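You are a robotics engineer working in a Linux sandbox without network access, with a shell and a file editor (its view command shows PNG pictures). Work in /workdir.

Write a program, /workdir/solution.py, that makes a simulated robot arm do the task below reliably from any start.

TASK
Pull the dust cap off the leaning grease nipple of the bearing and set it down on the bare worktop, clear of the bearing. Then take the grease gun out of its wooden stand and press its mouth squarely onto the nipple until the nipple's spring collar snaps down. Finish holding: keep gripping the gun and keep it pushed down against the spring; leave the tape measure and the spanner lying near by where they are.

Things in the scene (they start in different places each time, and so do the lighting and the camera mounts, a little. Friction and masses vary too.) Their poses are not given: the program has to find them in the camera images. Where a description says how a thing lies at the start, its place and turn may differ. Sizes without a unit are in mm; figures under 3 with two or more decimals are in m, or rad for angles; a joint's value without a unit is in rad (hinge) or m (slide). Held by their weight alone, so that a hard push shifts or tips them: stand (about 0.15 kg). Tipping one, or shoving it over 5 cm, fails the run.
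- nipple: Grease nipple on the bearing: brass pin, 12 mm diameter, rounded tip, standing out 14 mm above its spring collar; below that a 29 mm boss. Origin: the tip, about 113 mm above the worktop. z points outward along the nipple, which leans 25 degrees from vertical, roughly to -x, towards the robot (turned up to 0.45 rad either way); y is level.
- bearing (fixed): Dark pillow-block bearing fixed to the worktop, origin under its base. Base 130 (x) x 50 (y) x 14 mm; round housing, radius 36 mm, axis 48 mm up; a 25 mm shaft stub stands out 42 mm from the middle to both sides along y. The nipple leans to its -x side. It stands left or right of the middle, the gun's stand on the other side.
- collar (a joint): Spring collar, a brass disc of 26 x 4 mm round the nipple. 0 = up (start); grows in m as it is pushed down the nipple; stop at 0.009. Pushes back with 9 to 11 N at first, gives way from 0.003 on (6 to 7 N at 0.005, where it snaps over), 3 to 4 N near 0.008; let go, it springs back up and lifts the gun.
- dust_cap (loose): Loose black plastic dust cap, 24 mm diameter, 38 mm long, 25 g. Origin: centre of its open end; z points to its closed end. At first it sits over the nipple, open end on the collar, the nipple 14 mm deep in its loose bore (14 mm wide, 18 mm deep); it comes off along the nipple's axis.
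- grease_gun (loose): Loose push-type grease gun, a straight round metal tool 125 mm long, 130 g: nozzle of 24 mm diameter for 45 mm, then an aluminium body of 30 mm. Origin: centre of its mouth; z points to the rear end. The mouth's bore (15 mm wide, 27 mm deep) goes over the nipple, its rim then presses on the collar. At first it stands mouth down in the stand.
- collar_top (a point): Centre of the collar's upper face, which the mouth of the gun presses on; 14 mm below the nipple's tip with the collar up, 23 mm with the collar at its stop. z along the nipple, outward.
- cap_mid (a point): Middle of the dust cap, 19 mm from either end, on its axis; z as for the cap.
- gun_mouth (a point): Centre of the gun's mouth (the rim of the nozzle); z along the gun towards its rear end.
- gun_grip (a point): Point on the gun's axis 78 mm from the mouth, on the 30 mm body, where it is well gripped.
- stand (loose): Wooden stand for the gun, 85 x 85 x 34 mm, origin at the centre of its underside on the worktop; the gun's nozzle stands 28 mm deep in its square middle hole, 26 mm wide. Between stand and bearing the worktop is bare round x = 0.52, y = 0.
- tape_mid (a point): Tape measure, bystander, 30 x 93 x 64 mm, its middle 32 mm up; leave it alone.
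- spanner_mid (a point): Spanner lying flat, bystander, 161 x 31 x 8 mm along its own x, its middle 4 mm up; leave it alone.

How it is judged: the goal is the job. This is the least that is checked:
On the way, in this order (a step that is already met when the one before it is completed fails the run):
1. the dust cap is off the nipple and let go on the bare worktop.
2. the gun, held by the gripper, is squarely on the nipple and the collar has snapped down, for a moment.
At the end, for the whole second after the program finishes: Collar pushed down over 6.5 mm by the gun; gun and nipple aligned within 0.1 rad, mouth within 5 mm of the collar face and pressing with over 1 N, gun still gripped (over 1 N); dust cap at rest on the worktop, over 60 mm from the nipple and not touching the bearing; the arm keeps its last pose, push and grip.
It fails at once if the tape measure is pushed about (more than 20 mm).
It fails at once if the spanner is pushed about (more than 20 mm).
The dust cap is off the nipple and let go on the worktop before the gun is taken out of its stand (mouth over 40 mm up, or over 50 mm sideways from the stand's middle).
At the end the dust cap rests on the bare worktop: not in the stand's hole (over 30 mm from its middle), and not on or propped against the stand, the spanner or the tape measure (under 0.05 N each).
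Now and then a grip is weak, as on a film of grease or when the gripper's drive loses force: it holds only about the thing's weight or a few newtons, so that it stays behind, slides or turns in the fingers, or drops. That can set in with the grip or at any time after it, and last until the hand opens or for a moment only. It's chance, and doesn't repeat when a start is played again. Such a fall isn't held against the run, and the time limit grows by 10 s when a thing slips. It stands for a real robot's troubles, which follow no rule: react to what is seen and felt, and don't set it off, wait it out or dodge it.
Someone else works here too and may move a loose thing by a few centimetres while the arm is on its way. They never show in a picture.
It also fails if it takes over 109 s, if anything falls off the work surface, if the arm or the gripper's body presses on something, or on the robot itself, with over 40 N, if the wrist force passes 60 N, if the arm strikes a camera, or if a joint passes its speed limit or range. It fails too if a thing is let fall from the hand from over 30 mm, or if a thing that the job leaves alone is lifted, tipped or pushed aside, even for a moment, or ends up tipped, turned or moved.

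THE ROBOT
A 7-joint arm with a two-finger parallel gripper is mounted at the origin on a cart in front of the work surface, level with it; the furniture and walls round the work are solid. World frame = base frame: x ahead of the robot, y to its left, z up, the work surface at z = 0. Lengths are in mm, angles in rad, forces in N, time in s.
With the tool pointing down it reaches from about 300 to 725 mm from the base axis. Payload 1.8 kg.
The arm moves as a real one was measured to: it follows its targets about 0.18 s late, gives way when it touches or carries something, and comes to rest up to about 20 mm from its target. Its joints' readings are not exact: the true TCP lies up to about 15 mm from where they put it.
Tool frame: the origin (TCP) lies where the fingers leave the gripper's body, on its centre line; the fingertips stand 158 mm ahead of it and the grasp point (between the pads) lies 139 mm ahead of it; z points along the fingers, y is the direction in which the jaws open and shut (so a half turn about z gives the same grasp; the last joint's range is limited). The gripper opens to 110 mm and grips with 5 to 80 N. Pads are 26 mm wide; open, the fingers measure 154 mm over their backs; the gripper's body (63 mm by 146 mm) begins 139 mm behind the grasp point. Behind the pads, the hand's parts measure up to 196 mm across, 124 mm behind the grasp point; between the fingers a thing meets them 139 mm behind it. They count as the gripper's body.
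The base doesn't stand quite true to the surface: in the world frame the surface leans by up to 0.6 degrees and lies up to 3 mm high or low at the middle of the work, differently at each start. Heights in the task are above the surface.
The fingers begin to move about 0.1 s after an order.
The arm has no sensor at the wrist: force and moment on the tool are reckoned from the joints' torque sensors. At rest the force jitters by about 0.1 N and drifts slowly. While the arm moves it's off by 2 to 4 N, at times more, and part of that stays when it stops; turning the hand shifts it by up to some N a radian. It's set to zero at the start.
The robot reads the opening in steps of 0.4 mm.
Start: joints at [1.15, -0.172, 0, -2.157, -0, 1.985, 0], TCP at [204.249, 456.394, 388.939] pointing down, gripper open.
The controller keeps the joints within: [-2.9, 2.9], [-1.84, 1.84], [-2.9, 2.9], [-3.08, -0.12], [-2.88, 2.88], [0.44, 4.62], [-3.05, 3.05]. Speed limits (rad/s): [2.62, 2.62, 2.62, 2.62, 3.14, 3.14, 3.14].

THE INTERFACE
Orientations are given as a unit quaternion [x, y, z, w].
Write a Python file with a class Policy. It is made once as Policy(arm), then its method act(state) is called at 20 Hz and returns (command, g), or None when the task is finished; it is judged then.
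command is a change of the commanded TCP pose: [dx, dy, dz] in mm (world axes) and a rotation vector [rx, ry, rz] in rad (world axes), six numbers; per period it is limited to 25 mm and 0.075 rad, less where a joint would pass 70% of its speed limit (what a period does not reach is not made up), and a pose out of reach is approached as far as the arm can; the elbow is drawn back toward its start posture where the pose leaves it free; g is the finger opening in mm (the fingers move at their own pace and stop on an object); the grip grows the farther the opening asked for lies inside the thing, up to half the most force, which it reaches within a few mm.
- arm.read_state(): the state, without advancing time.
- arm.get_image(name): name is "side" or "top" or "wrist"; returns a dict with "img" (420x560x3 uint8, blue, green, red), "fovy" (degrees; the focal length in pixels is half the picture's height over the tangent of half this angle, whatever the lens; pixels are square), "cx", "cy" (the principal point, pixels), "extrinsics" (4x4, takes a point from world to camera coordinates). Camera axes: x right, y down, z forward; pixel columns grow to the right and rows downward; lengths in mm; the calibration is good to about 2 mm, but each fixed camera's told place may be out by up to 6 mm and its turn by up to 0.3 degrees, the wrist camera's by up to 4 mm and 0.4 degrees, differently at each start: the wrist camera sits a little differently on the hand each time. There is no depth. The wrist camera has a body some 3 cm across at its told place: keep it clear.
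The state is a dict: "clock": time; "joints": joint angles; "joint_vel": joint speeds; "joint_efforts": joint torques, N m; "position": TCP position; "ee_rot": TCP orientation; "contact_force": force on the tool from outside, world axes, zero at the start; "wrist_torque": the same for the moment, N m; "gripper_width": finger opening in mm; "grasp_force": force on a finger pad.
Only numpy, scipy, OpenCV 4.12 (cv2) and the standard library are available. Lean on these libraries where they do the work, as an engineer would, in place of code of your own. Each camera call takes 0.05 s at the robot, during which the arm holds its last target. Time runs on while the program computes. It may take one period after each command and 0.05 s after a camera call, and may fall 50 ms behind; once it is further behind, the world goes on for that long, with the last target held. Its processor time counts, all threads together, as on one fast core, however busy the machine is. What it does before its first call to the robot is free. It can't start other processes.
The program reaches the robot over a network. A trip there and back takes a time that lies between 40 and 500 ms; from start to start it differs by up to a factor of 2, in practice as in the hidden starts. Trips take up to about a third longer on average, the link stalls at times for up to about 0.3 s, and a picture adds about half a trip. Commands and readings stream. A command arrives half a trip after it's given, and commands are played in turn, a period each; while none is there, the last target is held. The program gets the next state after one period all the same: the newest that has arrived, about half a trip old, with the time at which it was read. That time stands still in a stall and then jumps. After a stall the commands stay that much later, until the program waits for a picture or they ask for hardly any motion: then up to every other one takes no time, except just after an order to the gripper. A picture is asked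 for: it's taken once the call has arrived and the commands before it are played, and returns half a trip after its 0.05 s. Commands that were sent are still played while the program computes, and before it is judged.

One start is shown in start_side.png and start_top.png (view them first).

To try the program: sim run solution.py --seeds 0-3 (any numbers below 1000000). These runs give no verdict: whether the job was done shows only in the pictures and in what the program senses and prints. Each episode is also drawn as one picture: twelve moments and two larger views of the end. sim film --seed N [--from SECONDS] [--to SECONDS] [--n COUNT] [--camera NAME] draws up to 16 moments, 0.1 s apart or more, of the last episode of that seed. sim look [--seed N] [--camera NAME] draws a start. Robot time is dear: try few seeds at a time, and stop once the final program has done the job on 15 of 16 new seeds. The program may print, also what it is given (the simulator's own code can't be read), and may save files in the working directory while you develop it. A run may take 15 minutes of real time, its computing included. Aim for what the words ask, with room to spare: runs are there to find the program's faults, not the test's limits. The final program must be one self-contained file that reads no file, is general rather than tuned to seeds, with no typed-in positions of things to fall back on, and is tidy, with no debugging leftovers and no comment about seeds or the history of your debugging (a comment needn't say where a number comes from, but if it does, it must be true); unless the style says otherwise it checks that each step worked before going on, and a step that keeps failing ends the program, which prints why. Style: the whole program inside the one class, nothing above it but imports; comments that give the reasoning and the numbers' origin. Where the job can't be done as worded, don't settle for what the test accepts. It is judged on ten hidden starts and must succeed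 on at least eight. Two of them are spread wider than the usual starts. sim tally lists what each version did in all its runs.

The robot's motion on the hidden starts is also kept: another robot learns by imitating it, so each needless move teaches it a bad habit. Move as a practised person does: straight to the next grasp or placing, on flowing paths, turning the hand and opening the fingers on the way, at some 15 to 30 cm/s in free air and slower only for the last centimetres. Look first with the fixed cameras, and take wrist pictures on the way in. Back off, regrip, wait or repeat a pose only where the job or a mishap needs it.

View /workdir/start_side.png

View /workdir/start_top.png

```bash
cd /workdir; ls -la; sim --help; sim run --help; sim look --help; sim film --help; nproc; python3 -c "import cv2,scipy,numpy;print(cv2.__version__,scipy.__version__,numpy.__version__)"
```

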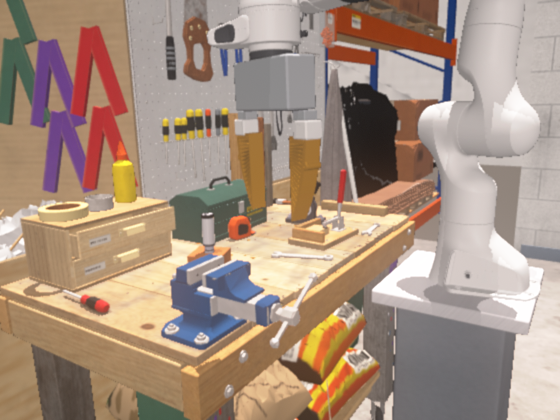

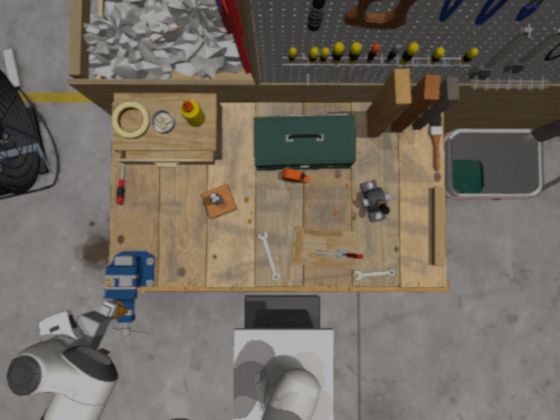

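```text
total 628
drwxr-xr-x  3 agent agent   4096 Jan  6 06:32 .
drwxr-xr-x 23 root  root    4096 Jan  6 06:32 ..
drwxr-xr-x  2 agent agent   4096 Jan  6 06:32 pics
-rw-r--r--  1 agent agent 305633 Jan  1  1970 start_side.png
-rw-r--r--  1 agent agent 322246 Jan  1  1970 start_top.png
usage: sim [-h] {run,look,film,tally} ...

positional arguments:
  {run,look,film,tally}

options:
  -h, --help            show this help message and exit
usage: sim run [-h] [--seeds SEEDS] [--film] program

positional arguments:
  program

options:
  -h, --help     show this help message and exit
  --seeds SEEDS
  --film
usage: sim look [-h] [--seed SEED] [--camera CAMERA]

options:
  -h, --help       show this help message and exit
  --seed SEED
  --camera CAMERA
usage: sim film [-h] [--seed SEED] [--from START] [--to STOP] [--n N]
                [--camera CAMERA]

options:
  -h, --help       show this help message and exit
  --seed SEED
  --from START
  --to STOP
  --n N
  --camera CAMERA
4
4.12.0 1.16.1 2.3.5
```

```bash
cd /workdir; sim look --seed 1; sim look --seed 2 --camera top;sim look --seed 2 --camera wrist; ls pics; sim tally
mkdir -p d
cat > probe.py <<'E'
import numpy as np, cv2, pickle, time
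class Policy:
    def __init__(s, arm): s.arm=arm
    def act(s, st):
        print(st)
        out={'st':st}
        for n in ('top','side','wrist'):
            im=s.arm.get_image(n); out[n]=im
            print(n,{k:v for k,v in im.items() if k!='img'}, s.arm.read_state()['clock'])
        pickle.dump(out,open('/workdir/d/p_%d.pkl'%(time.time()*1000),'wb'))
        return None
E
sim run probe.py --seeds 0-1; ls d pics
```

```text
picture: /workdir/pics/look_1.png
picture: /workdir/pics/look_2.png
picture: /workdir/pics/look_3.png
look_1.png
look_2.png
look_3.png
no runs yet
seed 0: ran (2.3 s)
  peaks (forces smoothed over 0.04 s; joint_speed as a share of its limit): {'wrist_N': 0.05, 'joint_speed': 0.0}
  printed:
    {'clock': 0.0, 'joints': array([ 1.14999739e+00, -1.62137049e-01,  4.91802452e-06, -2.15640795e+00,
            1.17991715e-06,  1.98543872e+00,  4.83313757e-06]), 'joint_vel': array([-0.0020204 , -0.00087059, -0.00191306, -0.00053009,  0.00082645,
            0.00269357,  0.00040402]), 'joint_efforts': array([ -0.08015962, -28.85273301,  -0.25819463,  25.88572823,
             0.74329076,   2.81464415,  -0.03089964]), 'position': array([204.52954402, 457.02389108, 384.31866012]), 'ee_rot': array([ 0.83918496,  0.5438282 , -0.003706  ,  0.00240151]), 'contact_force': array([0., 0., 0.]), 'wrist_torque': array([-0.00440378, -0.00284853, -0.00662398]), 'grasp_force': 0.0, 'gripper_width': 110.376}
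    top {'fovy': 50.42987151482755, 'cx': 281.8658569742401, 'cy': 215.5193556609416, 'extrinsics': array([[ 2.68848936e-03, -9.99988154e-01, -4.05765720e-03,
             1.73071862e+01],
           [-9.98412598e-01, -2.45592855e-03, -5.62694631e-02,
             5.17687927e+02],
           [ 5.62588312e-02,  4.20249592e-03, -9.98407373e-01,
             1.38384309e+03],
           [ 0.00000000e+00,  0.00000000e+00,  0.00000000e+00,
             1.00000000e+00]])} 0.2333
    side {'fovy': 47.718428735818655, 'cx': 272.52593588025996, 'cy': 214.6302957965127, 'extrinsics': array([[-8.37224291e-01, -5.46551392e-01, -1.83592596e-02,
             4.09556872e+02],
           [-1.06139227e-01,  1.95337844e-01, -9.74975688e-01,
             1.46908989e+02],
           [ 5.36460578e-01, -8.14324691e-01, -2.21552130e-01,
             1.08437741e+03],
           [ 0.00000000e+00,  0.00000000e+00,  0.00000000e+00,
             1.00000000e+00]])} 0.5583
    wrist {'fovy': 49.448135023800674, 'cx': 274.50890933594, 'cy': 204.45668922898645, 'extrinsics': array([[ 9.12830773e-01, -4.08337982e-01, -2.69628349e-04,
            -1.64201593e+01],
           [-3.99386625e-01, -8.92957319e-01,  2.07647657e-01,
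             4.60654690e+02],
           [-8.50311919e-02, -1.89439485e-01, -9.78203648e-01,
             5.54290948e+02],
           [ 0.00000000e+00,  0.00000000e+00,  0.00000000e+00,
             1.00000000e+00]])} 0.875
seed 1: ran (2.63 s)
  peaks (forces smoothed over 0.04 s; joint_speed as a share of its limit): {'wrist_N': 0.06, 'joint_speed': 0.0}
  printed:
    {'clock': 0.0, 'joints': array([ 1.15000071e+00, -1.62104856e-01,  7.16941713e-07, -2.15641056e+00,
            1.74085961e-06,  1.98545750e+00, -1.26934987e-06]), 'joint_vel': array([-0.00172772,  0.00016863,  0.00207741,  0.00176785,  0.00109374,
            0.00137666,  0.00086511]), 'joint_efforts': array([ -0.21993568, -28.58023149,  -0.41487967,  25.96742429,
             0.753176  ,   2.84929318,  -0.03149537]), 'position': array([204.53173079, 457.02787327, 384.30293224]), 'ee_rot': array([ 0.83918355,  0.5438303 , -0.00371306,  0.00240535]), 'contact_force': array([0., 0., 0.]), 'wrist_torque': array([ 0.00653661, -0.01495546,  0.00442472]), 'grasp_force': 0.0, 'gripper_width': 110.376}
    top {'fovy': 50.42987151482755, 'cx': 281.8658569742401, 'cy': 215.5193556609416, 'extrinsics': array([[-1.92586377e-02, -9.99792421e-01,  6.64973731e-03,
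             1.00241493e+01],
           [-9.99536434e-01,  1.90959953e-02, -2.37120115e-02,
             4.82998867e+02],
           [ 2.35801061e-02, -7.10331575e-03, -9.99696715e-01,
             1.39297600e+03],
           [ 0.00000000e+00,  0.00000000e+00,  0.00000000e+00,
             1.00000000e+00]])} 0.325
    side {'fovy': 47.718428735818655, 'cx': 272.52593588025996, 'cy': 214.6302957965127, 'extrinsics': array([[-8.46836693e-01, -5.31852954e-01, -2.27045075e-04,
             4.06096592e+02],
           [-1.29187683e-01,  2.06111661e-01, -9.69963157e-01,
             1.48314308e+02],
           [ 5.15924567e-01, -8.21371060e-01, -2.43251768e-01,
             1.09590241e+03],
           [ 0.00000000e+00,  0.00000000e+00,  0.00000000e+00,
             1.00000000e+00]])} 0.7083
    wrist {'fovy': 49.448135023800674, 'cx': 274.50890933594, 'cy': 204.45668922898645, 'extrinsics': array([[ 9.12830806e-01, -4.08337907e-01, -2.69293872e-04,
            -1.64176996e+01],
           [-3.99385057e-01, -8.92953851e-01,  2.07665588e-01,
             4.60652840e+02],
           [-8.50381986e-02, -1.89455994e-01, -9.78199842e-01,
             5.54284729e+02],
           [ 0.00000000e+00,  0.00000000e+00,  0.00000000e+00,
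             1.00000000e+00]])} 1.125
2 run
d:
p_1799217226221.pkl
p_1799217227104.pkl

pics:
look_1.png
look_2.png
look_3.png
```

View /workdir/pics/look_1.png

View /workdir/pics/look_2.png

View /workdir/pics/look_3.png

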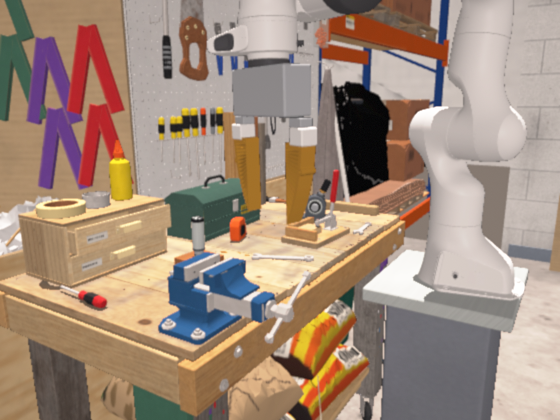

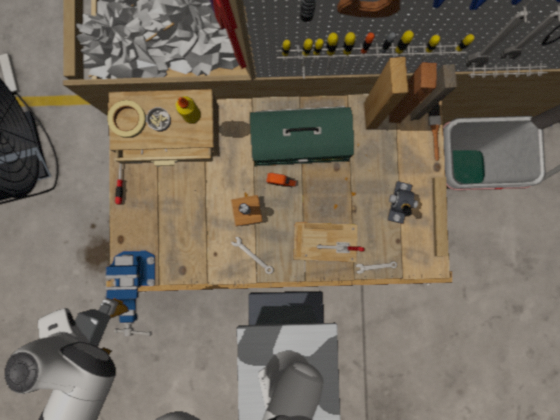

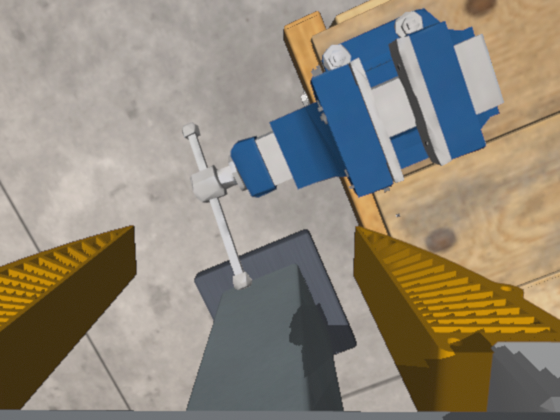

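```bash
cd /workdir; for s in 3 4 5 6 7 8 9 10 11 12 13 14; do sim look --seed $s --camera top; done >/dev/null; ls pics
cat > m.py <<'E'
import cv2,numpy as np,pickle,glob
ims=[cv2.imread(f'pics/look_{i}.png')[90:300,150:470] for i in range(4,16)]
ims=[cv2.resize(i,None,fx=1.6,fy=1.6,interpolation=cv2.INTER_CUBIC) for i in ims]
cv2.imwrite('m.png',np.vstack([np.hstack(ims[i:i+3]) for i in range(0,12,3)]))
from scipy.spatial.transform import Rotation as R
for f in sorted(glob.glob('d/p_*')):
    o=pickle.load(open(f,'rb'));st=o['st']
    T=np.eye(4);T[:3,:3]=R.from_quat(st['ee_rot']).as_matrix();T[:3,3]=st['position']
    print(T.round(3));print((np.linalg.inv(T)@np.linalg.inv(o['wrist']['extrinsics'])).round(4))
    for n in('top','side'):print(np.linalg.inv(o[n]['extrinsics'])[:3,3])
E
python3 m.py
```

View /workdir/m.png

```text
look_1.png
look_10.png
look_11.png
look_12.png
look_13.png
look_14.png
look_15.png
look_2.png
look_3.png
look_4.png
look_5.png
look_6.png
look_7.png
look_8.png
look_9.png
[[ 4.08000e-01  9.13000e-01 -4.00000e-03  2.04532e+02]
 [ 9.13000e-01 -4.08000e-01 -8.00000e-03  4.57028e+02]
 [-9.00000e-03 -0.00000e+00 -1.00000e+00  3.84303e+02]
 [ 0.00000e+00  0.00000e+00  0.00000e+00  1.00000e+00]]
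[[ 2.00000e-04 -9.80000e-01 -1.99000e-01  6.44587e+01]
 [ 1.00000e+00  2.00000e-04 -2.00000e-04  1.64463e+01]
 [ 3.00000e-04 -1.99000e-01  9.80000e-01 -6.28050e+01]
 [ 0.00000e+00  0.00000e+00  0.00000e+00  1.00000e+00]]
[ 450.12149491   10.69347279 1403.9397516 ]
[-202.34510179 1085.55689121  410.53181624]
[[ 4.08000e-01  9.13000e-01 -4.00000e-03  2.04530e+02]
 [ 9.13000e-01 -4.08000e-01 -8.00000e-03  4.57024e+02]
 [-9.00000e-03 -0.00000e+00 -1.00000e+00  3.84319e+02]
 [ 0.00000e+00  0.00000e+00  0.00000e+00  1.00000e+00]]
[[ 2.00000e-04 -9.80000e-01 -1.99000e-01  6.44592e+01]
 [ 1.00000e+00  2.00000e-04 -2.00000e-04  1.64491e+01]
 [ 3.00000e-04 -1.99000e-01  9.80000e-01 -6.28042e+01]
 [ 0.00000e+00  0.00000e+00  0.00000e+00  1.00000e+00]]
[ 438.96622336   12.76279079 1410.83939203]
[-223.24196418 1078.18229408  390.9979785 ]
```

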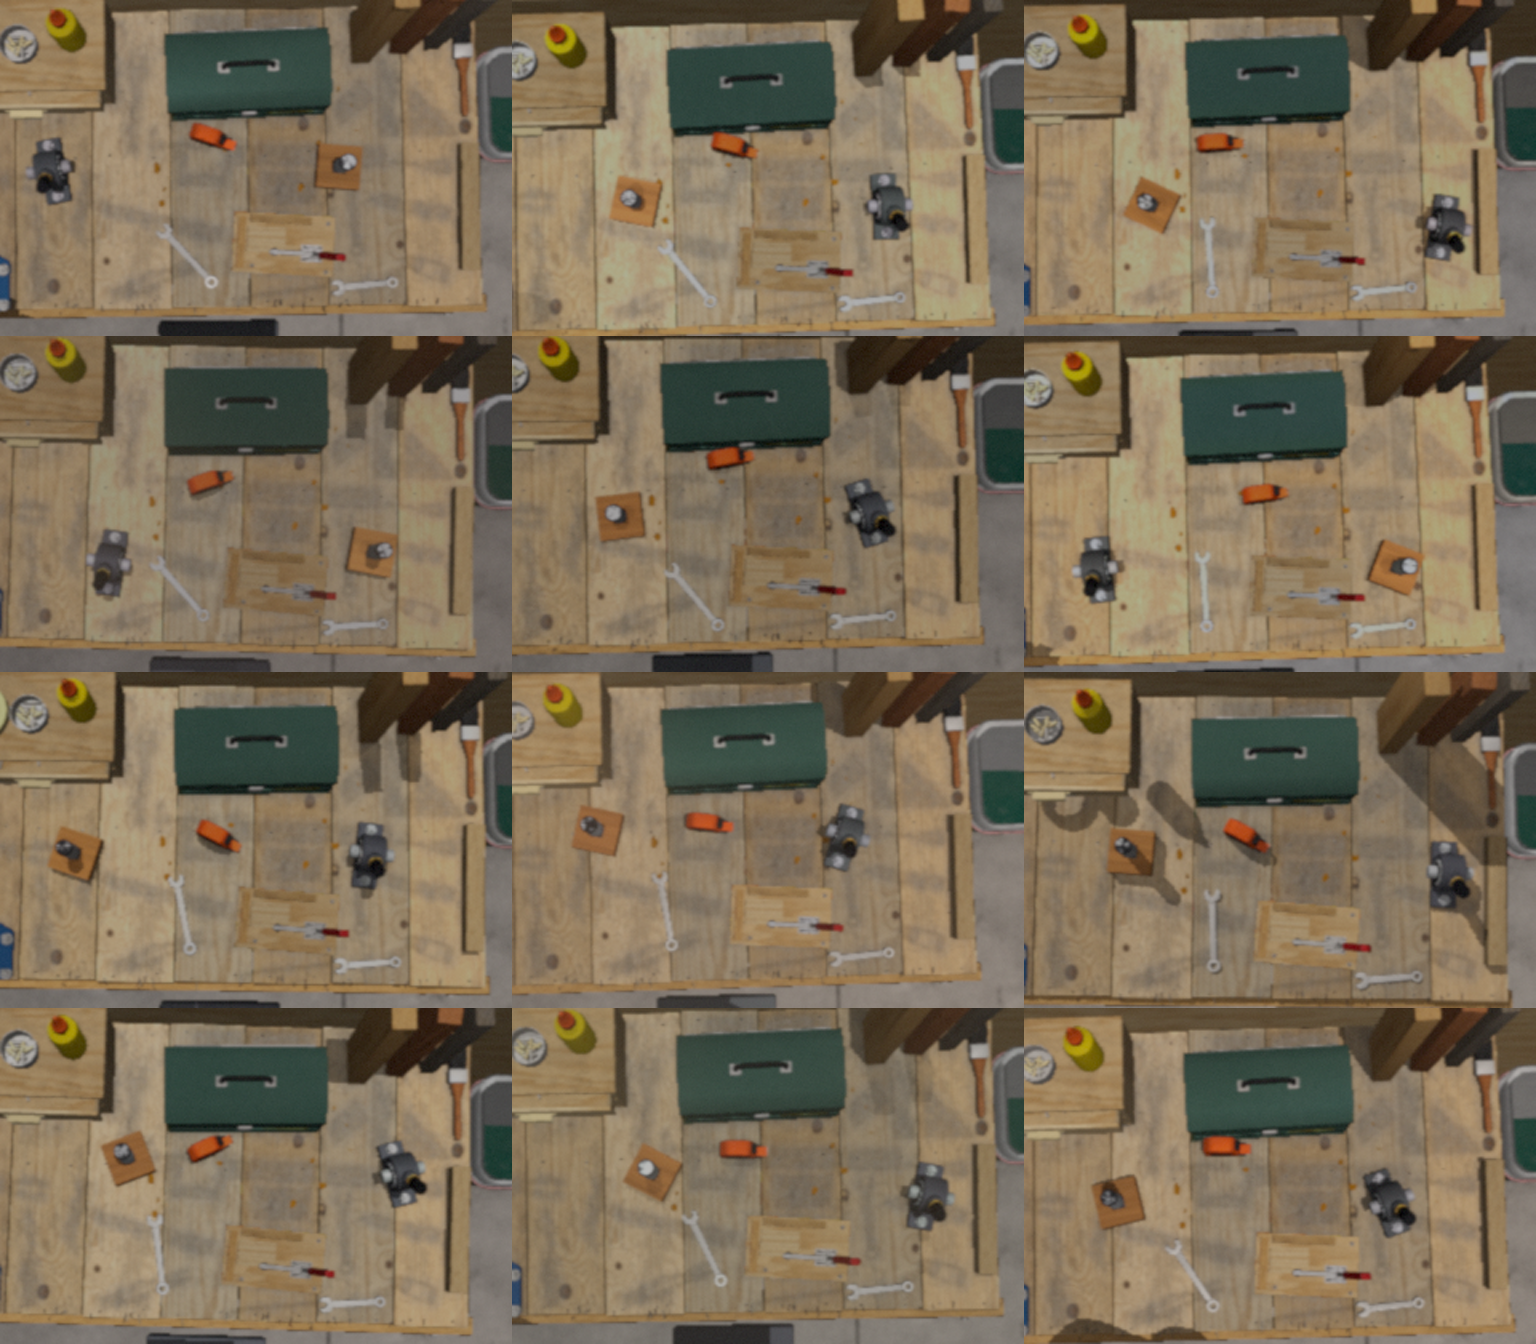

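```bash
cd /workdir; cat > m.py <<'E'
import cv2,numpy as np,pickle,glob
fs=sorted(glob.glob('d/p_*'))
out=[]
for f in fs:
    o=pickle.load(open(f,'rb'))['top']
    E=o['extrinsics'];fo=210/np.tan(np.radians(o['fovy']/2))
    K=np.array([[fo,0,o['cx']],[0,fo,o['cy']],[0,0,1]])
    z=14
    # pixel (u,v) -> y=550-u/1.4, x=850-v/1.4
    A=np.array([[0,-1/1.4,850],[-1/1.4,0,550],[0,0,z],[0,0,1]])
    im=cv2.warpPerspective(o['img'],K@E[:3]@A,(1540,840),flags=cv2.INTER_CUBIC|cv2.WARP_INVERSE_MAP)
    for x in range(300,850,100): cv2.line(im,(0,int((850-x)*1.4)),(1540,int((850-x)*1.4)),(255,255,0));cv2.putText(im,str(x),(0,int((850-x)*1.4)),0,.5,(0,255,255))
    for y in range(-500,550,100): cv2.line(im,(int((550-y)*1.4),0),(int((550-y)*1.4),840),(255,255,0));cv2.putText(im,str(y),(int((550-y)*1.4),20),0,.5,(0,255,255))
    out.append(im)
cv2.imwrite('m.png',np.vstack(out))
E
python3 m.py
```

View /workdir/m.png

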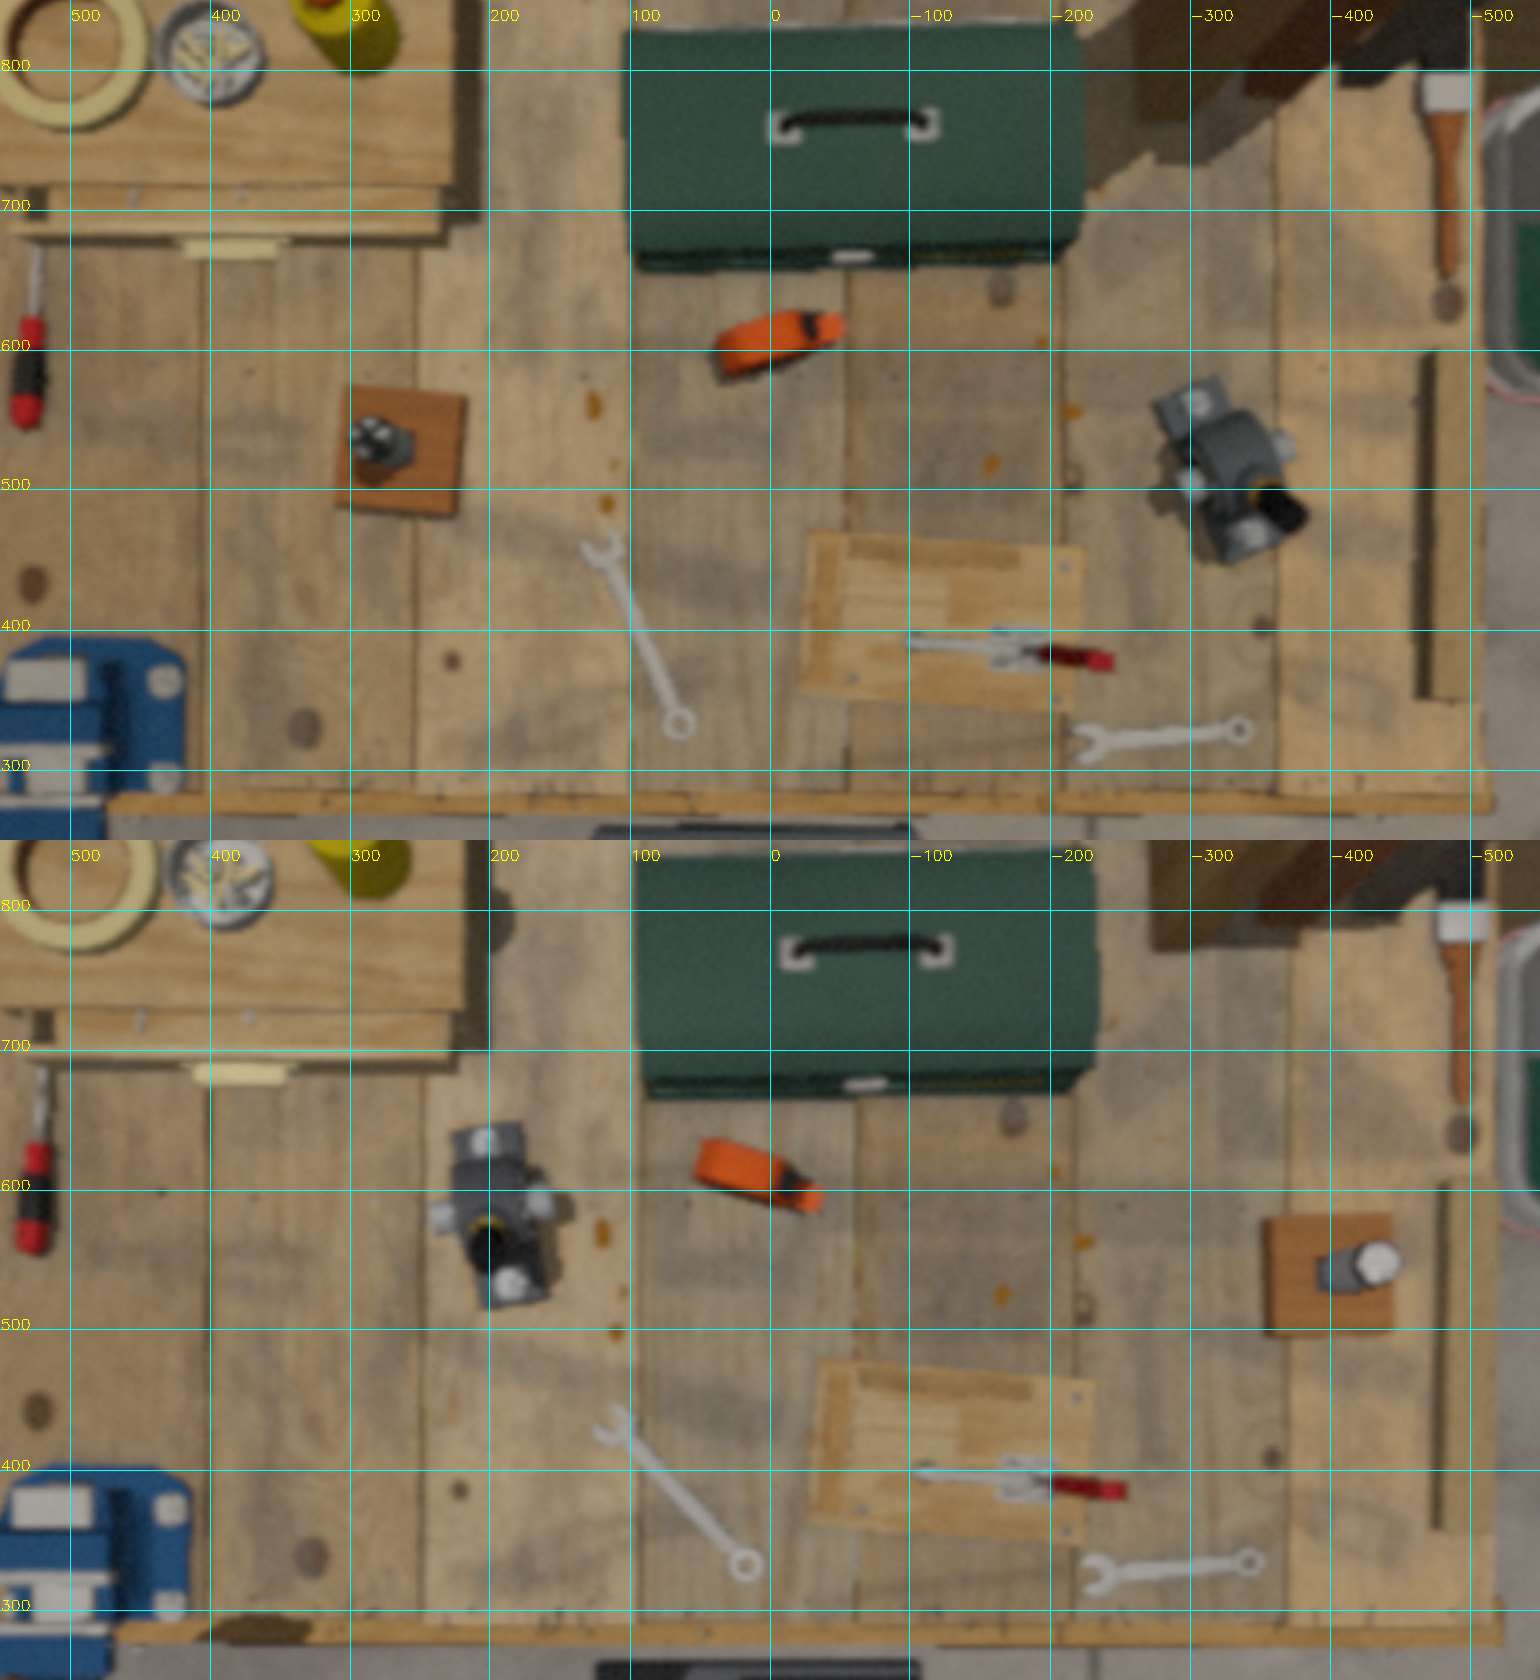

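```bash
cd /workdir; cat > probe.py <<'E'
import numpy as np, cv2, pickle, time
from scipy.spatial.transform import Rotation as R
class Policy:
    def __init__(s, arm):
        s.arm=arm; s.p=np.array([204.249, 456.394, 388.939]); s.R=R.from_euler('z',1.15)*R.from_euler('x',np.pi); s.g=110
        s.log=[]; s.ims=[]; s.gen=s.run()
    def act(s, st):
        s.st=st
        try: p,r=next(s.gen)
        except StopIteration:
            pickle.dump((s.log,s.ims),open('/workdir/d/probe2.pkl','wb')); return None
        c=np.r_[p-s.p,(r*s.R.inv()).as_rotvec()]; s.p,s.R=p,r
        s.log.append((st,p,r.as_quat()))
        return c,s.g
    def mv(s,p,r,v=220,T=None):
        p=np.array(p,float);p0,r0=s.p,s.R; w=(r*r0.inv()).as_rotvec()
        T=T or max(np.linalg.norm(p-p0)/v,np.linalg.norm(w)/.6,.5); n=int(T*20)
        for i in range(1,n+1):
            t=i/n;u=t*t*(3-2*t); yield p0+u*(p-p0),R.from_rotvec(u*w)*r0
    def hold(s,n):
        for i in range(n): yield s.p,s.R
    def pic(s,n='wrist'):
        t=s.st['clock'];im=s.arm.get_image(n); s.ims.append((n,im,s.arm.read_state(),t))
    def run(s):
        s.pic('top')
        yaw=.39; D=R.from_euler('x',np.pi)
        Rb=R.from_euler('z',yaw)*R.from_euler('y',-np.radians(25))
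        n=Rb.apply([0,0,1]); tip=np.array([513,-315,48])+71.7*n
        yield from s.mv([525,259,139+125+90],D)
        s.pic(); yield from s.hold(15); s.pic()
        yield from s.mv([525,259,139+125+30],D)
        yield from s.hold(15); s.pic()
        s.g=60
        yield from s.mv([525,259,139+125+90],D)
        yield from s.mv(tip+n*(139+140),Rb*D)
        s.pic(); yield from s.hold(15); s.pic()
        yield from s.mv(tip+n*(139+70),Rb*D)
        yield from s.hold(15); s.pic();s.pic('side');s.pic('top')
        for d in ([2,0,0],[2,0,0],[2,0,0],[-6,0,0],[0,3,0],[0,3,0],[0,-6,0],[0,0,4],[0,0,-4]):
            yield from s.mv(s.p+d,s.R,T=.2); yield from s.hold(12)
        s.g=24; yield from s.hold(20); s.pic()
E
sim run probe.py --seeds 0
cat > m.py <<'E'
import cv2,numpy as np,pickle
from scipy.spatial.transform import Rotation as R
log,ims=pickle.load(open('d/probe2.pkl','rb'))
np.set_printoptions(precision=1,suppress=True,linewidth=200)
for i,(st,p,q) in enumerate(log):
    if i%3==0: print(i,round(st['clock'],2),p,st['position']-p,(R.from_quat(st['ee_rot'])*R.from_quat(q).inv()).as_rotvec()*1000,st['contact_force'],round(st['gripper_width'],1))
for n,im,st,t in ims: print(n,t,st['clock'],np.linalg.inv(im['extrinsics'])[:3,3],st['position']+R.from_quat(st['ee_rot']).apply([64.46,16.45,-62.8]))
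I=[i[1]['img'] for i in ims[1:]]
cv2.imwrite('m.png',np.vstack([np.hstack(I[i:i+3]) for i in (0,3,6)]))
E
python3 m.py
```

View /workdir/m.png

```text
seed 0: ran (22.47 s)
  peaks (forces smoothed over 0.04 s; joint_speed as a share of its limit): {'wrist_N': 1.53, 'joint_speed': 0.33}
seed 0 drawn, picture: /workdir/pics/film_3_0.png
1 run
0 0.0 [204.9 456.  388.9] [-0.4  1.  -4.5] [-8.1  3.6  2.3] [0. 0. 0.] 110.4
3 0.37 [214.2 450.3 387.9] [-9.6  6.7 -3.5] [-8.   3.7 35.5] [-0.1 -0.3 -0. ] 110.4
6 0.54 [232.9 438.8 385.8] [-28.4  18.3  -1.5] [ -7.9   4.  102.7] [-0.1 -0.3 -0. ] 110.4
9 0.69 [259.2 422.6 383. ] [-53.6  34.    1.4] [ -7.5   4.7 194.8] [-1.4  0.4 -0.2] 110.0
12 0.82 [291.2 402.9 379.5] [-78.6  50.3   4.7] [ -6.8   6.5 289.3] [-1.5  2.1  0.5] 110.0
15 0.99 [327.  380.9 375.6] [-91.8  59.7   6.5] [ -7.5  12.7 346.1] [ 1.1  1.6 -1.2] 110.0
18 1.13 [364.6 357.7 371.5] [-105.    67.3    8.2] [ -7.7  19.3 396.5] [-0.   1.4 -1.7] 110.0
21 1.29 [402.3 334.5 367.4] [-109.1   68.2    9.7] [ -5.4  20.6 412.9] [-0.4 -0.9  0.2] 110.0
24 1.43 [438.1 312.5 363.5] [-111.6   67.3   10.1] [ -1.2  19.1 421.3] [ 1.8 -0.1  0.1] 110.0
27 1.57 [470.1 292.8 360. ] [-112.4   63.5    7.9] [  2.7  18.2 417.4] [ 1.4 -0.7 -1.4] 110.0
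30 1.75 [496.4 276.6 357.1] [-96.   48.6   4.6] [  2.8  16.3 349.7] [ 4.3 -1.6 -2.7] 110.0
33 1.88 [515.1 265.1 355.1] [-85.1  40.4   3.7] [ -1.1  12.8 309.6] [ 4.4 -2.8 -1.8] 110.0
36 2.03 [524.3 259.4 354.1] [-63.4  26.5   1.7] [ -9.1   8.1 231.5] [ 4.7 -3.  -1.4] 110.0
39 2.53 [525. 259. 354.] [-3.2 -5.8 -7.6] [-14.7   1.1  28.8] [ 5.7 -6.  -0.9] 110.0
42 2.69 [525. 259. 354.] [-1.5 -4.9 -7.9] [-14.8   0.3  22.4] [ 6.  -5.6 -1.2] 110.0
45 2.83 [525. 259. 354.] [-1.4 -4.4 -7.5] [-14.2  -0.5  21.2] [ 5.8 -6.  -1. ] 110.0
48 3.02 [525. 259. 354.] [-1.8 -3.4 -7.4] [-13.5  -0.6  21.2] [ 6.3 -5.6 -1.4] 110.0
51 3.17 [525. 259. 354.] [-2.  -2.9 -7.5] [-12.6   0.1  21.1] [ 7.3 -5.8 -1.8] 110.0
54 3.68 [525.  259.  347.8] [-1.8 -2.8 -1.5] [-9.3  1.9 20.1] [ 6.3 -5.6 -1.5] 110.0
57 3.81 [525. 259. 324.] [-1.8 -2.8 22.3] [-9.1  1.9 20. ] [ 6.3 -5.8 -1.6] 110.0
60 3.98 [525.  259.  300.2] [-1.8 -2.7 46. ] [-9.1  2.  20. ] [ 6.1 -5.7 -1.2] 110.0
63 4.15 [525. 259. 294.] [-1.3 -2.4 47.5] [-11.1   5.1  20.1] [ 5.9 -4.3  0.9] 110.0
66 4.29 [525. 259. 294.] [ 0.5 -1.8 29.4] [-13.    2.3  19.9] [ 5.9 -5.2 -0.5] 110.0
69 4.42 [525. 259. 294.] [ 1.  -1.8  7.7] [-18.2   5.6  20. ] [ 4.9 -4.5 -2.4] 110.0
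72 4.59 [525. 259. 294.] [ 1.4 -1.7 -8.8] [-24.8  13.8  20.3] [ 5.3 -5.5 -1.1] 110.0
75 4.75 [525. 259. 294.] [ 1.7 -1.5 -9.4] [-23.4  13.7  20.3] [ 4.6 -5.5 -0.2] 110.0
78 4.87 [525.  259.  295.7] [  1.8  -1.5 -11.2] [-22.3  13.8  20.1] [ 4.5 -5.7 -0.2] 110.0
81 5.38 [525.  259.  315.1] [  1.7  -1.3 -30.9] [-19.   15.4  20.1] [ 4.2 -5.9 -0.3] 110.0
84 5.56 [525. 259. 341.] [  1.7  -1.3 -56.8] [-18.9  15.4  20.1] [ 4.3 -6.  -0.4] 108.5
87 5.72 [525. 259. 354.] [  2.   -0.9 -67.3] [-16.1  12.   19.8] [ 5.6 -6.7 -2.3] 65.0
90 5.87 [523.8 254.1 354.1] [  5.4   5.6 -53.7] [-8.6  4.1 16.1] [ 6.6 -4.7 -1.8] 60.1
93 6.02 [520.5 240.2 354.4] [  9.4  20.4 -28.7] [-4.5 10.7  6.9] [ 4.9 -4.  -1.2] 60.1
96 6.15 [515.3 218.2 354.8] [ 14.1  42.1 -11.2] [-0.6 18.7 -6.9] [ 6.2 -4.2  0.4] 60.1
99 6.31 [508.5 189.2 355.3] [21.2 67.6 -6.2] [ -0.8  34.6 -30. ] [ 5.8 -3.9 -0.6] 60.1
102 6.43 [500.2 154.3 356. ] [29.5 94.5 -8.8] [ -9.   62.9 -60.3] [ 6.  -4.3 -0.2] 60.1
105 6.6 [490.8 114.5 356.7] [ 36. 114. -12.] [-21.7  93.9 -77.8] [ 5.7 -4.7 -0.5] 60.1
108 6.76 [480.5  70.9 357.5] [ 42.2 127.8 -11.9] [-25.9 107.8 -87.8] [ 3.8 -3.5 -1.1] 60.1
111 6.92 [469.5  24.5 358.4] [ 46.4 135.3 -10.6] [-27.4 116.  -95.2] [ 5.1 -3.7  0.4] 60.1
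114 7.06 [458.2 -23.6 359.3] [ 49.5 143.6  -9.7] [ -28.4  124.9 -102.7] [ 4.4 -3.4  0.5] 60.1
117 7.21 [446.6 -72.5 360.2] [ 50.3 146.6  -9.3] [ -28.3  130.6 -106.5] [ 5.7 -3.3 -1.2] 60.1
120 7.36 [ 435.1 -121.   361.1] [ 49.6 146.6  -9. ] [ -27.   133.9 -108. ] [ 4.8 -3.4  0.4] 60.1
123 7.52 [ 424.  -168.1  362. ] [ 46.7 141.   -8.7] [ -23.7  132.7 -105.4] [ 6.1 -3.   0.7] 60.1
126 7.66 [ 413.4 -212.7  362.9] [ 43.9 138.4  -8.5] [ -20.8  131.7 -103.4] [ 5.9 -3.7  0.9] 60.1
129 7.78 [ 403.7 -253.9  363.6] [ 42.4 141.   -8.4] [ -22.9  133.6 -103.7] [ 5.3 -2.   0.9] 60.1
132 7.95 [ 395.  -290.5  364.3] [ 33.9 122.   -8.3] [-27.1 120.9 -89.4] [ 3.4 -3.8  2.3] 60.1
135 8.1 [ 387.7 -321.6  364.9] [ 25.8 111.3 -10.9] [-19.5 108.8 -77.7] [ 5.2 -2.7  1.1] 60.1
138 8.27 [ 381.9 -346.   365.4] [16.9 94.2 -9.8] [ -7.6  79.6 -62.3] [ 3.3 -3.   2. ] 60.1
141 8.4 [ 377.9 -362.8  365.7] [12.4 79.7 -7.9] [ -5.   52.1 -55.2] [ 2.5 -2.   2.6] 60.1
144 8.57 [ 376.  -370.8  365.8] [ 6.5 53.5 -7.3] [ -5.3  23.6 -43.3] [ 3.8 -3.   3. ] 60.1
147 9.05 [ 375.9 -371.3  365.8] [-2.4  2.2 -7.8] [ -8.6   5.  -17. ] [ 2.  -4.5  2.2] 60.1
150 9.22 [ 375.9 -371.3  365.8] [-0.9  0.8 -8.9] [-11.3  10.8 -16.3] [ 2.8 -3.7  3.2] 60.1
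153 9.38 [ 375.9 -371.3  365.8] [ 0.1  1.7 -9. ] [-11.   11.3 -14.9] [ 3.8 -3.1  3.4] 60.1
156 9.53 [ 375.9 -371.3  365.8] [-0.   2.1 -8. ] [ -9.7   9.4 -15. ] [ 4.  -3.8  2.5] 60.1
159 9.67 [ 375.9 -371.3  365.8] [-0.5  2.1 -7.5] [ -9.4   8.2 -15.1] [ 3.1 -4.4  3. ] 60.1
162 10.21 [ 378.8 -370.2  359.2] [-3.6  1.  -1.5] [-10.3  10.3 -15.3] [ 3.5 -4.7  3.4] 60.1
165 10.34 [ 389.6 -365.7  334.1] [-14.4  -3.6  23.4] [-10.6  11.1 -15.5] [ 3.7 -4.8  3.6] 60.1
168 10.51 [ 400.4 -361.3  309. ] [-24.9  -8.   48.3] [ -9.8  10.2 -15.5] [ 3.3 -4.1  3.8] 60.1
171 10.66 [ 403.3 -360.1  302.4] [-24.2  -6.9  50.6] [  0.6   4.1 -11.1] [ 4.2 -5.   4.7] 60.1
174 10.77 [ 403.3 -360.1  302.4] [-17.5  -3.1  39.4] [12.   0.6 -4.9] [ 2.3 -2.9  4.4] 60.1
177 10.94 [ 403.3 -360.1  302.4] [-3.8  3.1  9.8] [13.5  9.7 -0.4] [ 3.8 -2.4  0.8] 60.1
180 11.11 [ 403.3 -360.1  302.4] [ 1.8  5.1 -9.2] [11.4 33.   1.4] [ 3.2 -3.8  0.7] 60.1
183 11.25 [ 403.3 -360.1  302.4] [  0.9   3.9 -11.6] [11.4 36.5 -0.2] [ 2.4 -3.3  1.8] 60.1
186 11.37 [ 403.6 -360.1  302.4] [ -0.9   1.9 -11.3] [10.4 35.2 -2.8] [ 1.7 -3.3  1.7] 60.1
189 12.64 [ 405.3 -360.1  302.4] [ -2.7   1.6 -11.2] [10.7 33.9 -3.3] [ 3.6 -2.8  1.5] 60.1
192 12.76 [ 405.3 -360.1  302.4] [ -2.7   1.6 -11.2] [10.7 33.9 -3.3] [ 3.6 -2.8  1.6] 60.1
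195 12.93 [ 405.3 -360.1  302.4] [ -2.4   1.8 -11. ] [11.  33.2 -3.2] [ 3.7 -3.4  1.8] 60.1
198 13.09 [ 405.3 -360.1  302.4] [ -1.4   2.3 -10.5] [11.  31.7 -2.4] [ 4.4 -3.2  2.4] 60.1
201 13.21 [ 405.3 -360.1  302.4] [ -1.    2.4 -10.3] [10.9 31.1 -2.1] [ 4.2 -3.4  2.4] 60.1
204 13.38 [ 407.  -360.1  302.4] [ -2.8   2.3 -10.3] [11.1 30.9 -2.5] [ 3.7 -3.5  2.4] 60.1
207 13.53 [ 407.3 -360.1  302.4] [ -3.2   2.2 -10.3] [11.2 30.8 -2.9] [ 3.3 -3.2  2.5] 60.1
210 13.69 [ 407.3 -360.1  302.4] [ -3.1   2.3 -10.2] [11.4 30.5 -3.1] [ 3.4 -3.4  2.5] 60.1
213 13.84 [ 407.3 -360.1  302.4] [-2.2  2.7 -9.8] [11.4 29.2 -2.3] [ 3.7 -3.3  2.6] 60.1
216 13.99 [ 407.3 -360.1  302.4] [-1.6  3.  -9.4] [11.1 28.4 -1.4] [ 2.6 -2.3  3.1] 60.1
219 14.11 [ 408.3 -360.1  302.4] [-2.5  3.  -9.4] [11.1 28.2 -1.5] [ 2.7 -2.2  2.9] 60.1
222 14.28 [ 409.3 -360.1  302.4] [-3.7  2.8 -9.4] [11.2 28.2 -1.9] [ 2.6 -2.3  3. ] 60.1
225 14.44 [ 409.3 -360.1  302.4] [-3.7  2.8 -9.3] [11.3 28.1 -2.1] [ 2.7 -2.5  2.9] 60.1
228 14.58 [ 409.3 -360.1  302.4] [-3.2  3.1 -9.1] [11.3 27.3 -1.6] [ 2.5 -2.8  2.5] 60.1
231 14.74 [ 409.3 -360.1  302.4] [-2.3  3.5 -8.6] [10.8 26.2 -0.4] [ 2.8 -2.7  2. ] 60.1
234 14.87 [ 408.3 -360.1  302.4] [-1.2  3.6 -8.5] [10.7 26.  -0.1] [ 3.  -2.8  2.1] 60.1
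237 15.03 [ 403.3 -360.1  302.4] [ 3.8  3.4 -8.5] [10.8 26.  -0.4] [ 2.9 -2.8  2.1] 60.1
240 15.19 [ 403.3 -360.1  302.4] [ 3.7  3.4 -8.5] [10.8 26.  -0.6] [ 2.7 -2.9  2.3] 60.1
243 15.33 [ 403.3 -360.1  302.4] [ 3.3  2.9 -8.5] [10.8 26.  -1.7] [ 3.1 -2.7  2.3] 60.1
246 15.49 [ 403.3 -360.1  302.4] [ 1.5  0.8 -8.5] [ 9.7 25.5 -4.2] [ 2.3 -3.3  2.3] 60.1
249 15.62 [ 403.3 -360.1  302.4] [ 0.6 -0.2 -8.5] [ 9.2 25.2 -5.3] [ 3.8 -3.7  2.1] 60.1
252 15.76 [ 403.3 -357.6  302.4] [ 0.7 -2.6 -8.5] [ 9.2 25.2 -5. ] [ 4.4 -3.1  1.8] 60.1
255 15.92 [ 403.3 -357.1  302.4] [ 1.  -2.7 -8.5] [ 9.2 25.2 -4.1] [ 3.5 -2.7  1.7] 60.1
258 16.07 [ 403.3 -357.1  302.4] [ 1.1 -2.6 -8.5] [ 9.2 25.2 -3.8] [ 3.5 -2.6  1.8] 60.1
261 16.23 [ 403.3 -357.1  302.4] [ 1.8 -1.8 -8.5] [ 9.2 25.2 -1.9] [ 3.4 -2.6  2.6] 60.1
264 16.38 [ 403.3 -357.1  302.4] [ 2.5 -1.1 -8.5] [ 9.1 25.2 -0.1] [ 2.5 -2.9  2.8] 60.1
267 16.53 [ 403.3 -355.6  302.4] [ 2.5 -2.5 -8.5] [ 9.1 25.2  0. ] [ 2.8 -2.9  2.6] 60.1
270 16.67 [ 403.3 -354.1  302.4] [ 2.3 -4.2 -8.5] [ 9.1 25.2 -0.4] [ 2.6 -2.5  2.4] 60.1
273 16.84 [ 403.3 -354.1  302.4] [ 2.3 -4.3 -8.5] [ 9.1 25.2 -0.5] [ 2.7 -2.5  2.3] 60.1
276 16.99 [ 403.3 -354.1  302.4] [ 2.8 -3.7 -8.5] [ 9.3 25.   0.6] [ 3.1 -3.6  2.2] 60.1
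279 17.13 [ 403.3 -354.1  302.4] [ 3.7 -2.7 -8.4] [ 9.6 24.7  2.6] [ 3.1 -3.   3.5] 60.1
282 17.28 [ 403.3 -355.   302.4] [ 4.  -1.5 -8.4] [ 9.7 24.6  3.2] [ 3.  -3.   2.9] 60.1
285 17.43 [ 403.3 -360.1  302.4] [ 3.8  3.4 -8.4] [ 9.7 24.6  2.8] [ 3.  -3.6  2.9] 60.1
288 17.57 [ 403.3 -360.1  302.4] [ 3.7  3.3 -8.4] [ 9.7 24.6  2.5] [ 2.7 -4.1  2.2] 60.1
291 17.71 [ 403.3 -360.1  302.4] [ 3.5  3.1 -8.4] [ 9.7 24.5  1.9] [ 2.7 -3.4  2.3] 60.1
294 17.89 [ 403.3 -360.1  302.4] [ 1.6  0.9 -8.4] [ 9.6 24.4 -3.1] [ 3.5 -2.1  1.7] 60.1
297 18.03 [ 403.3 -360.1  302.4] [ 0.6 -0.2 -8.4] [ 9.4 24.3 -4.9] [ 4.4 -2.7  3.3] 60.1
300 18.14 [ 403.3 -360.1  305.8] [  0.7  -0.1 -11.8] [ 9.4 24.3 -4.8] [ 4.6 -2.4  3.2] 60.1
303 18.33 [ 403.3 -360.1  306.4] [  1.1   0.3 -12.4] [ 9.3 24.3 -3.7] [ 4.4 -3.4  2.6] 60.1
306 18.48 [ 403.3 -360.1  306.4] [  1.1   0.3 -12.4] [ 9.3 24.3 -3.6] [ 4.4 -3.5  2.8] 60.1
309 18.59 [ 403.3 -360.1  306.4] [  1.1   0.3 -12.4] [ 9.3 24.3 -3.8] [ 4.4 -3.5  2.9] 60.1
312 18.78 [ 403.3 -360.1  306.4] [  1.    0.2 -12.1] [ 8.9 23.8 -4. ] [ 4.  -3.1  2.4] 60.1
315 18.92 [ 403.3 -360.1  304.4] [ 1.   0.2 -9.9] [ 8.7 23.6 -4. ] [ 4.3 -3.6  2.4] 60.1
318 19.07 [ 403.3 -360.1  302.4] [ 1.   0.2 -7.9] [ 8.6 23.5 -4. ] [ 4.5 -3.8  2.3] 60.1
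321 19.24 [ 403.3 -360.1  302.4] [ 1.   0.2 -7.9] [ 8.6 23.5 -4. ] [ 4.4 -3.6  2.4] 60.1
324 19.39 [ 403.3 -360.1  302.4] [ 1.   0.2 -7.9] [ 8.6 23.5 -3.9] [ 4.3 -3.7  2.2] 60.1
327 19.53 [ 403.3 -360.1  302.4] [ 1.1  0.2 -7.9] [ 8.6 23.5 -3.8] [ 4.5 -3.6  2.3] 60.1
330 19.68 [ 403.3 -360.1  302.4] [ 1.1  0.2 -7.9] [ 8.6 23.5 -3.8] [ 4.6 -3.5  2.4] 60.1
333 19.84 [ 403.3 -360.1  302.4] [ 1.1  0.2 -7.9] [ 8.6 23.5 -3.8] [ 4.6 -3.4  2.4] 60.1
336 19.99 [ 403.3 -360.1  302.4] [ 1.1  0.2 -7.9] [ 8.6 23.5 -3.8] [ 4.6 -3.4  2.4] 60.1
339 20.12 [ 403.3 -360.1  302.4] [ 1.1  0.2 -7.9] [ 8.6 23.5 -3.8] [ 4.6 -3.4  2.4] 35.2
342 20.26 [ 403.3 -360.1  302.4] [ 1.1  0.2 -7.9] [ 8.6 23.5 -3.8] [ 4.6 -3.4  2.4] 24.6
345 20.44 [ 403.3 -360.1  302.4] [ 1.1  0.2 -7.9] [ 8.6 23.5 -3.8] [ 4.7 -3.5  2.4] 24.2
348 20.57 [ 403.3 -360.1  302.4] [ 1.1  0.2 -7.9] [ 8.6 23.5 -3.8] [ 4.7 -3.5  2.4] 23.8
top 0.0 0.2333 [ 439.    12.8 1410.8] [246.1 509.6 446.5]
wrist 2.125 2.5083 [577.8 244.9 411.3] [586.  239.9 409.5]
wrist 3.25 3.6333 [588.  241.6 409.2] [588.1 241.6 409.2]
wrist 4.8667 5.2417 [592.4 243.7 346.5] [592.4 243.8 346.4]
wrist 8.6417 9.025 [ 410.  -363.6  443. ] [ 409.5 -371.4  442.3]
wrist 9.775 10.15 [ 411.6 -371.9  441.8] [ 411.6 -371.9  441.7]
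wrist 11.3667 11.7833 [ 440.8 -362.9  374.1] [ 441.2 -362.5  374.1]
side 11.3667 12.0833 [-223.2 1078.2  391. ] [ 441.1 -362.6  374.1]
top 11.3667 12.4833 [ 439.    12.8 1410.8] [ 441.1 -362.6  374.1]
wrist 20.6917 21.075 [ 442.  -363.8  377.8] [ 442.  -363.8  377.8]
```

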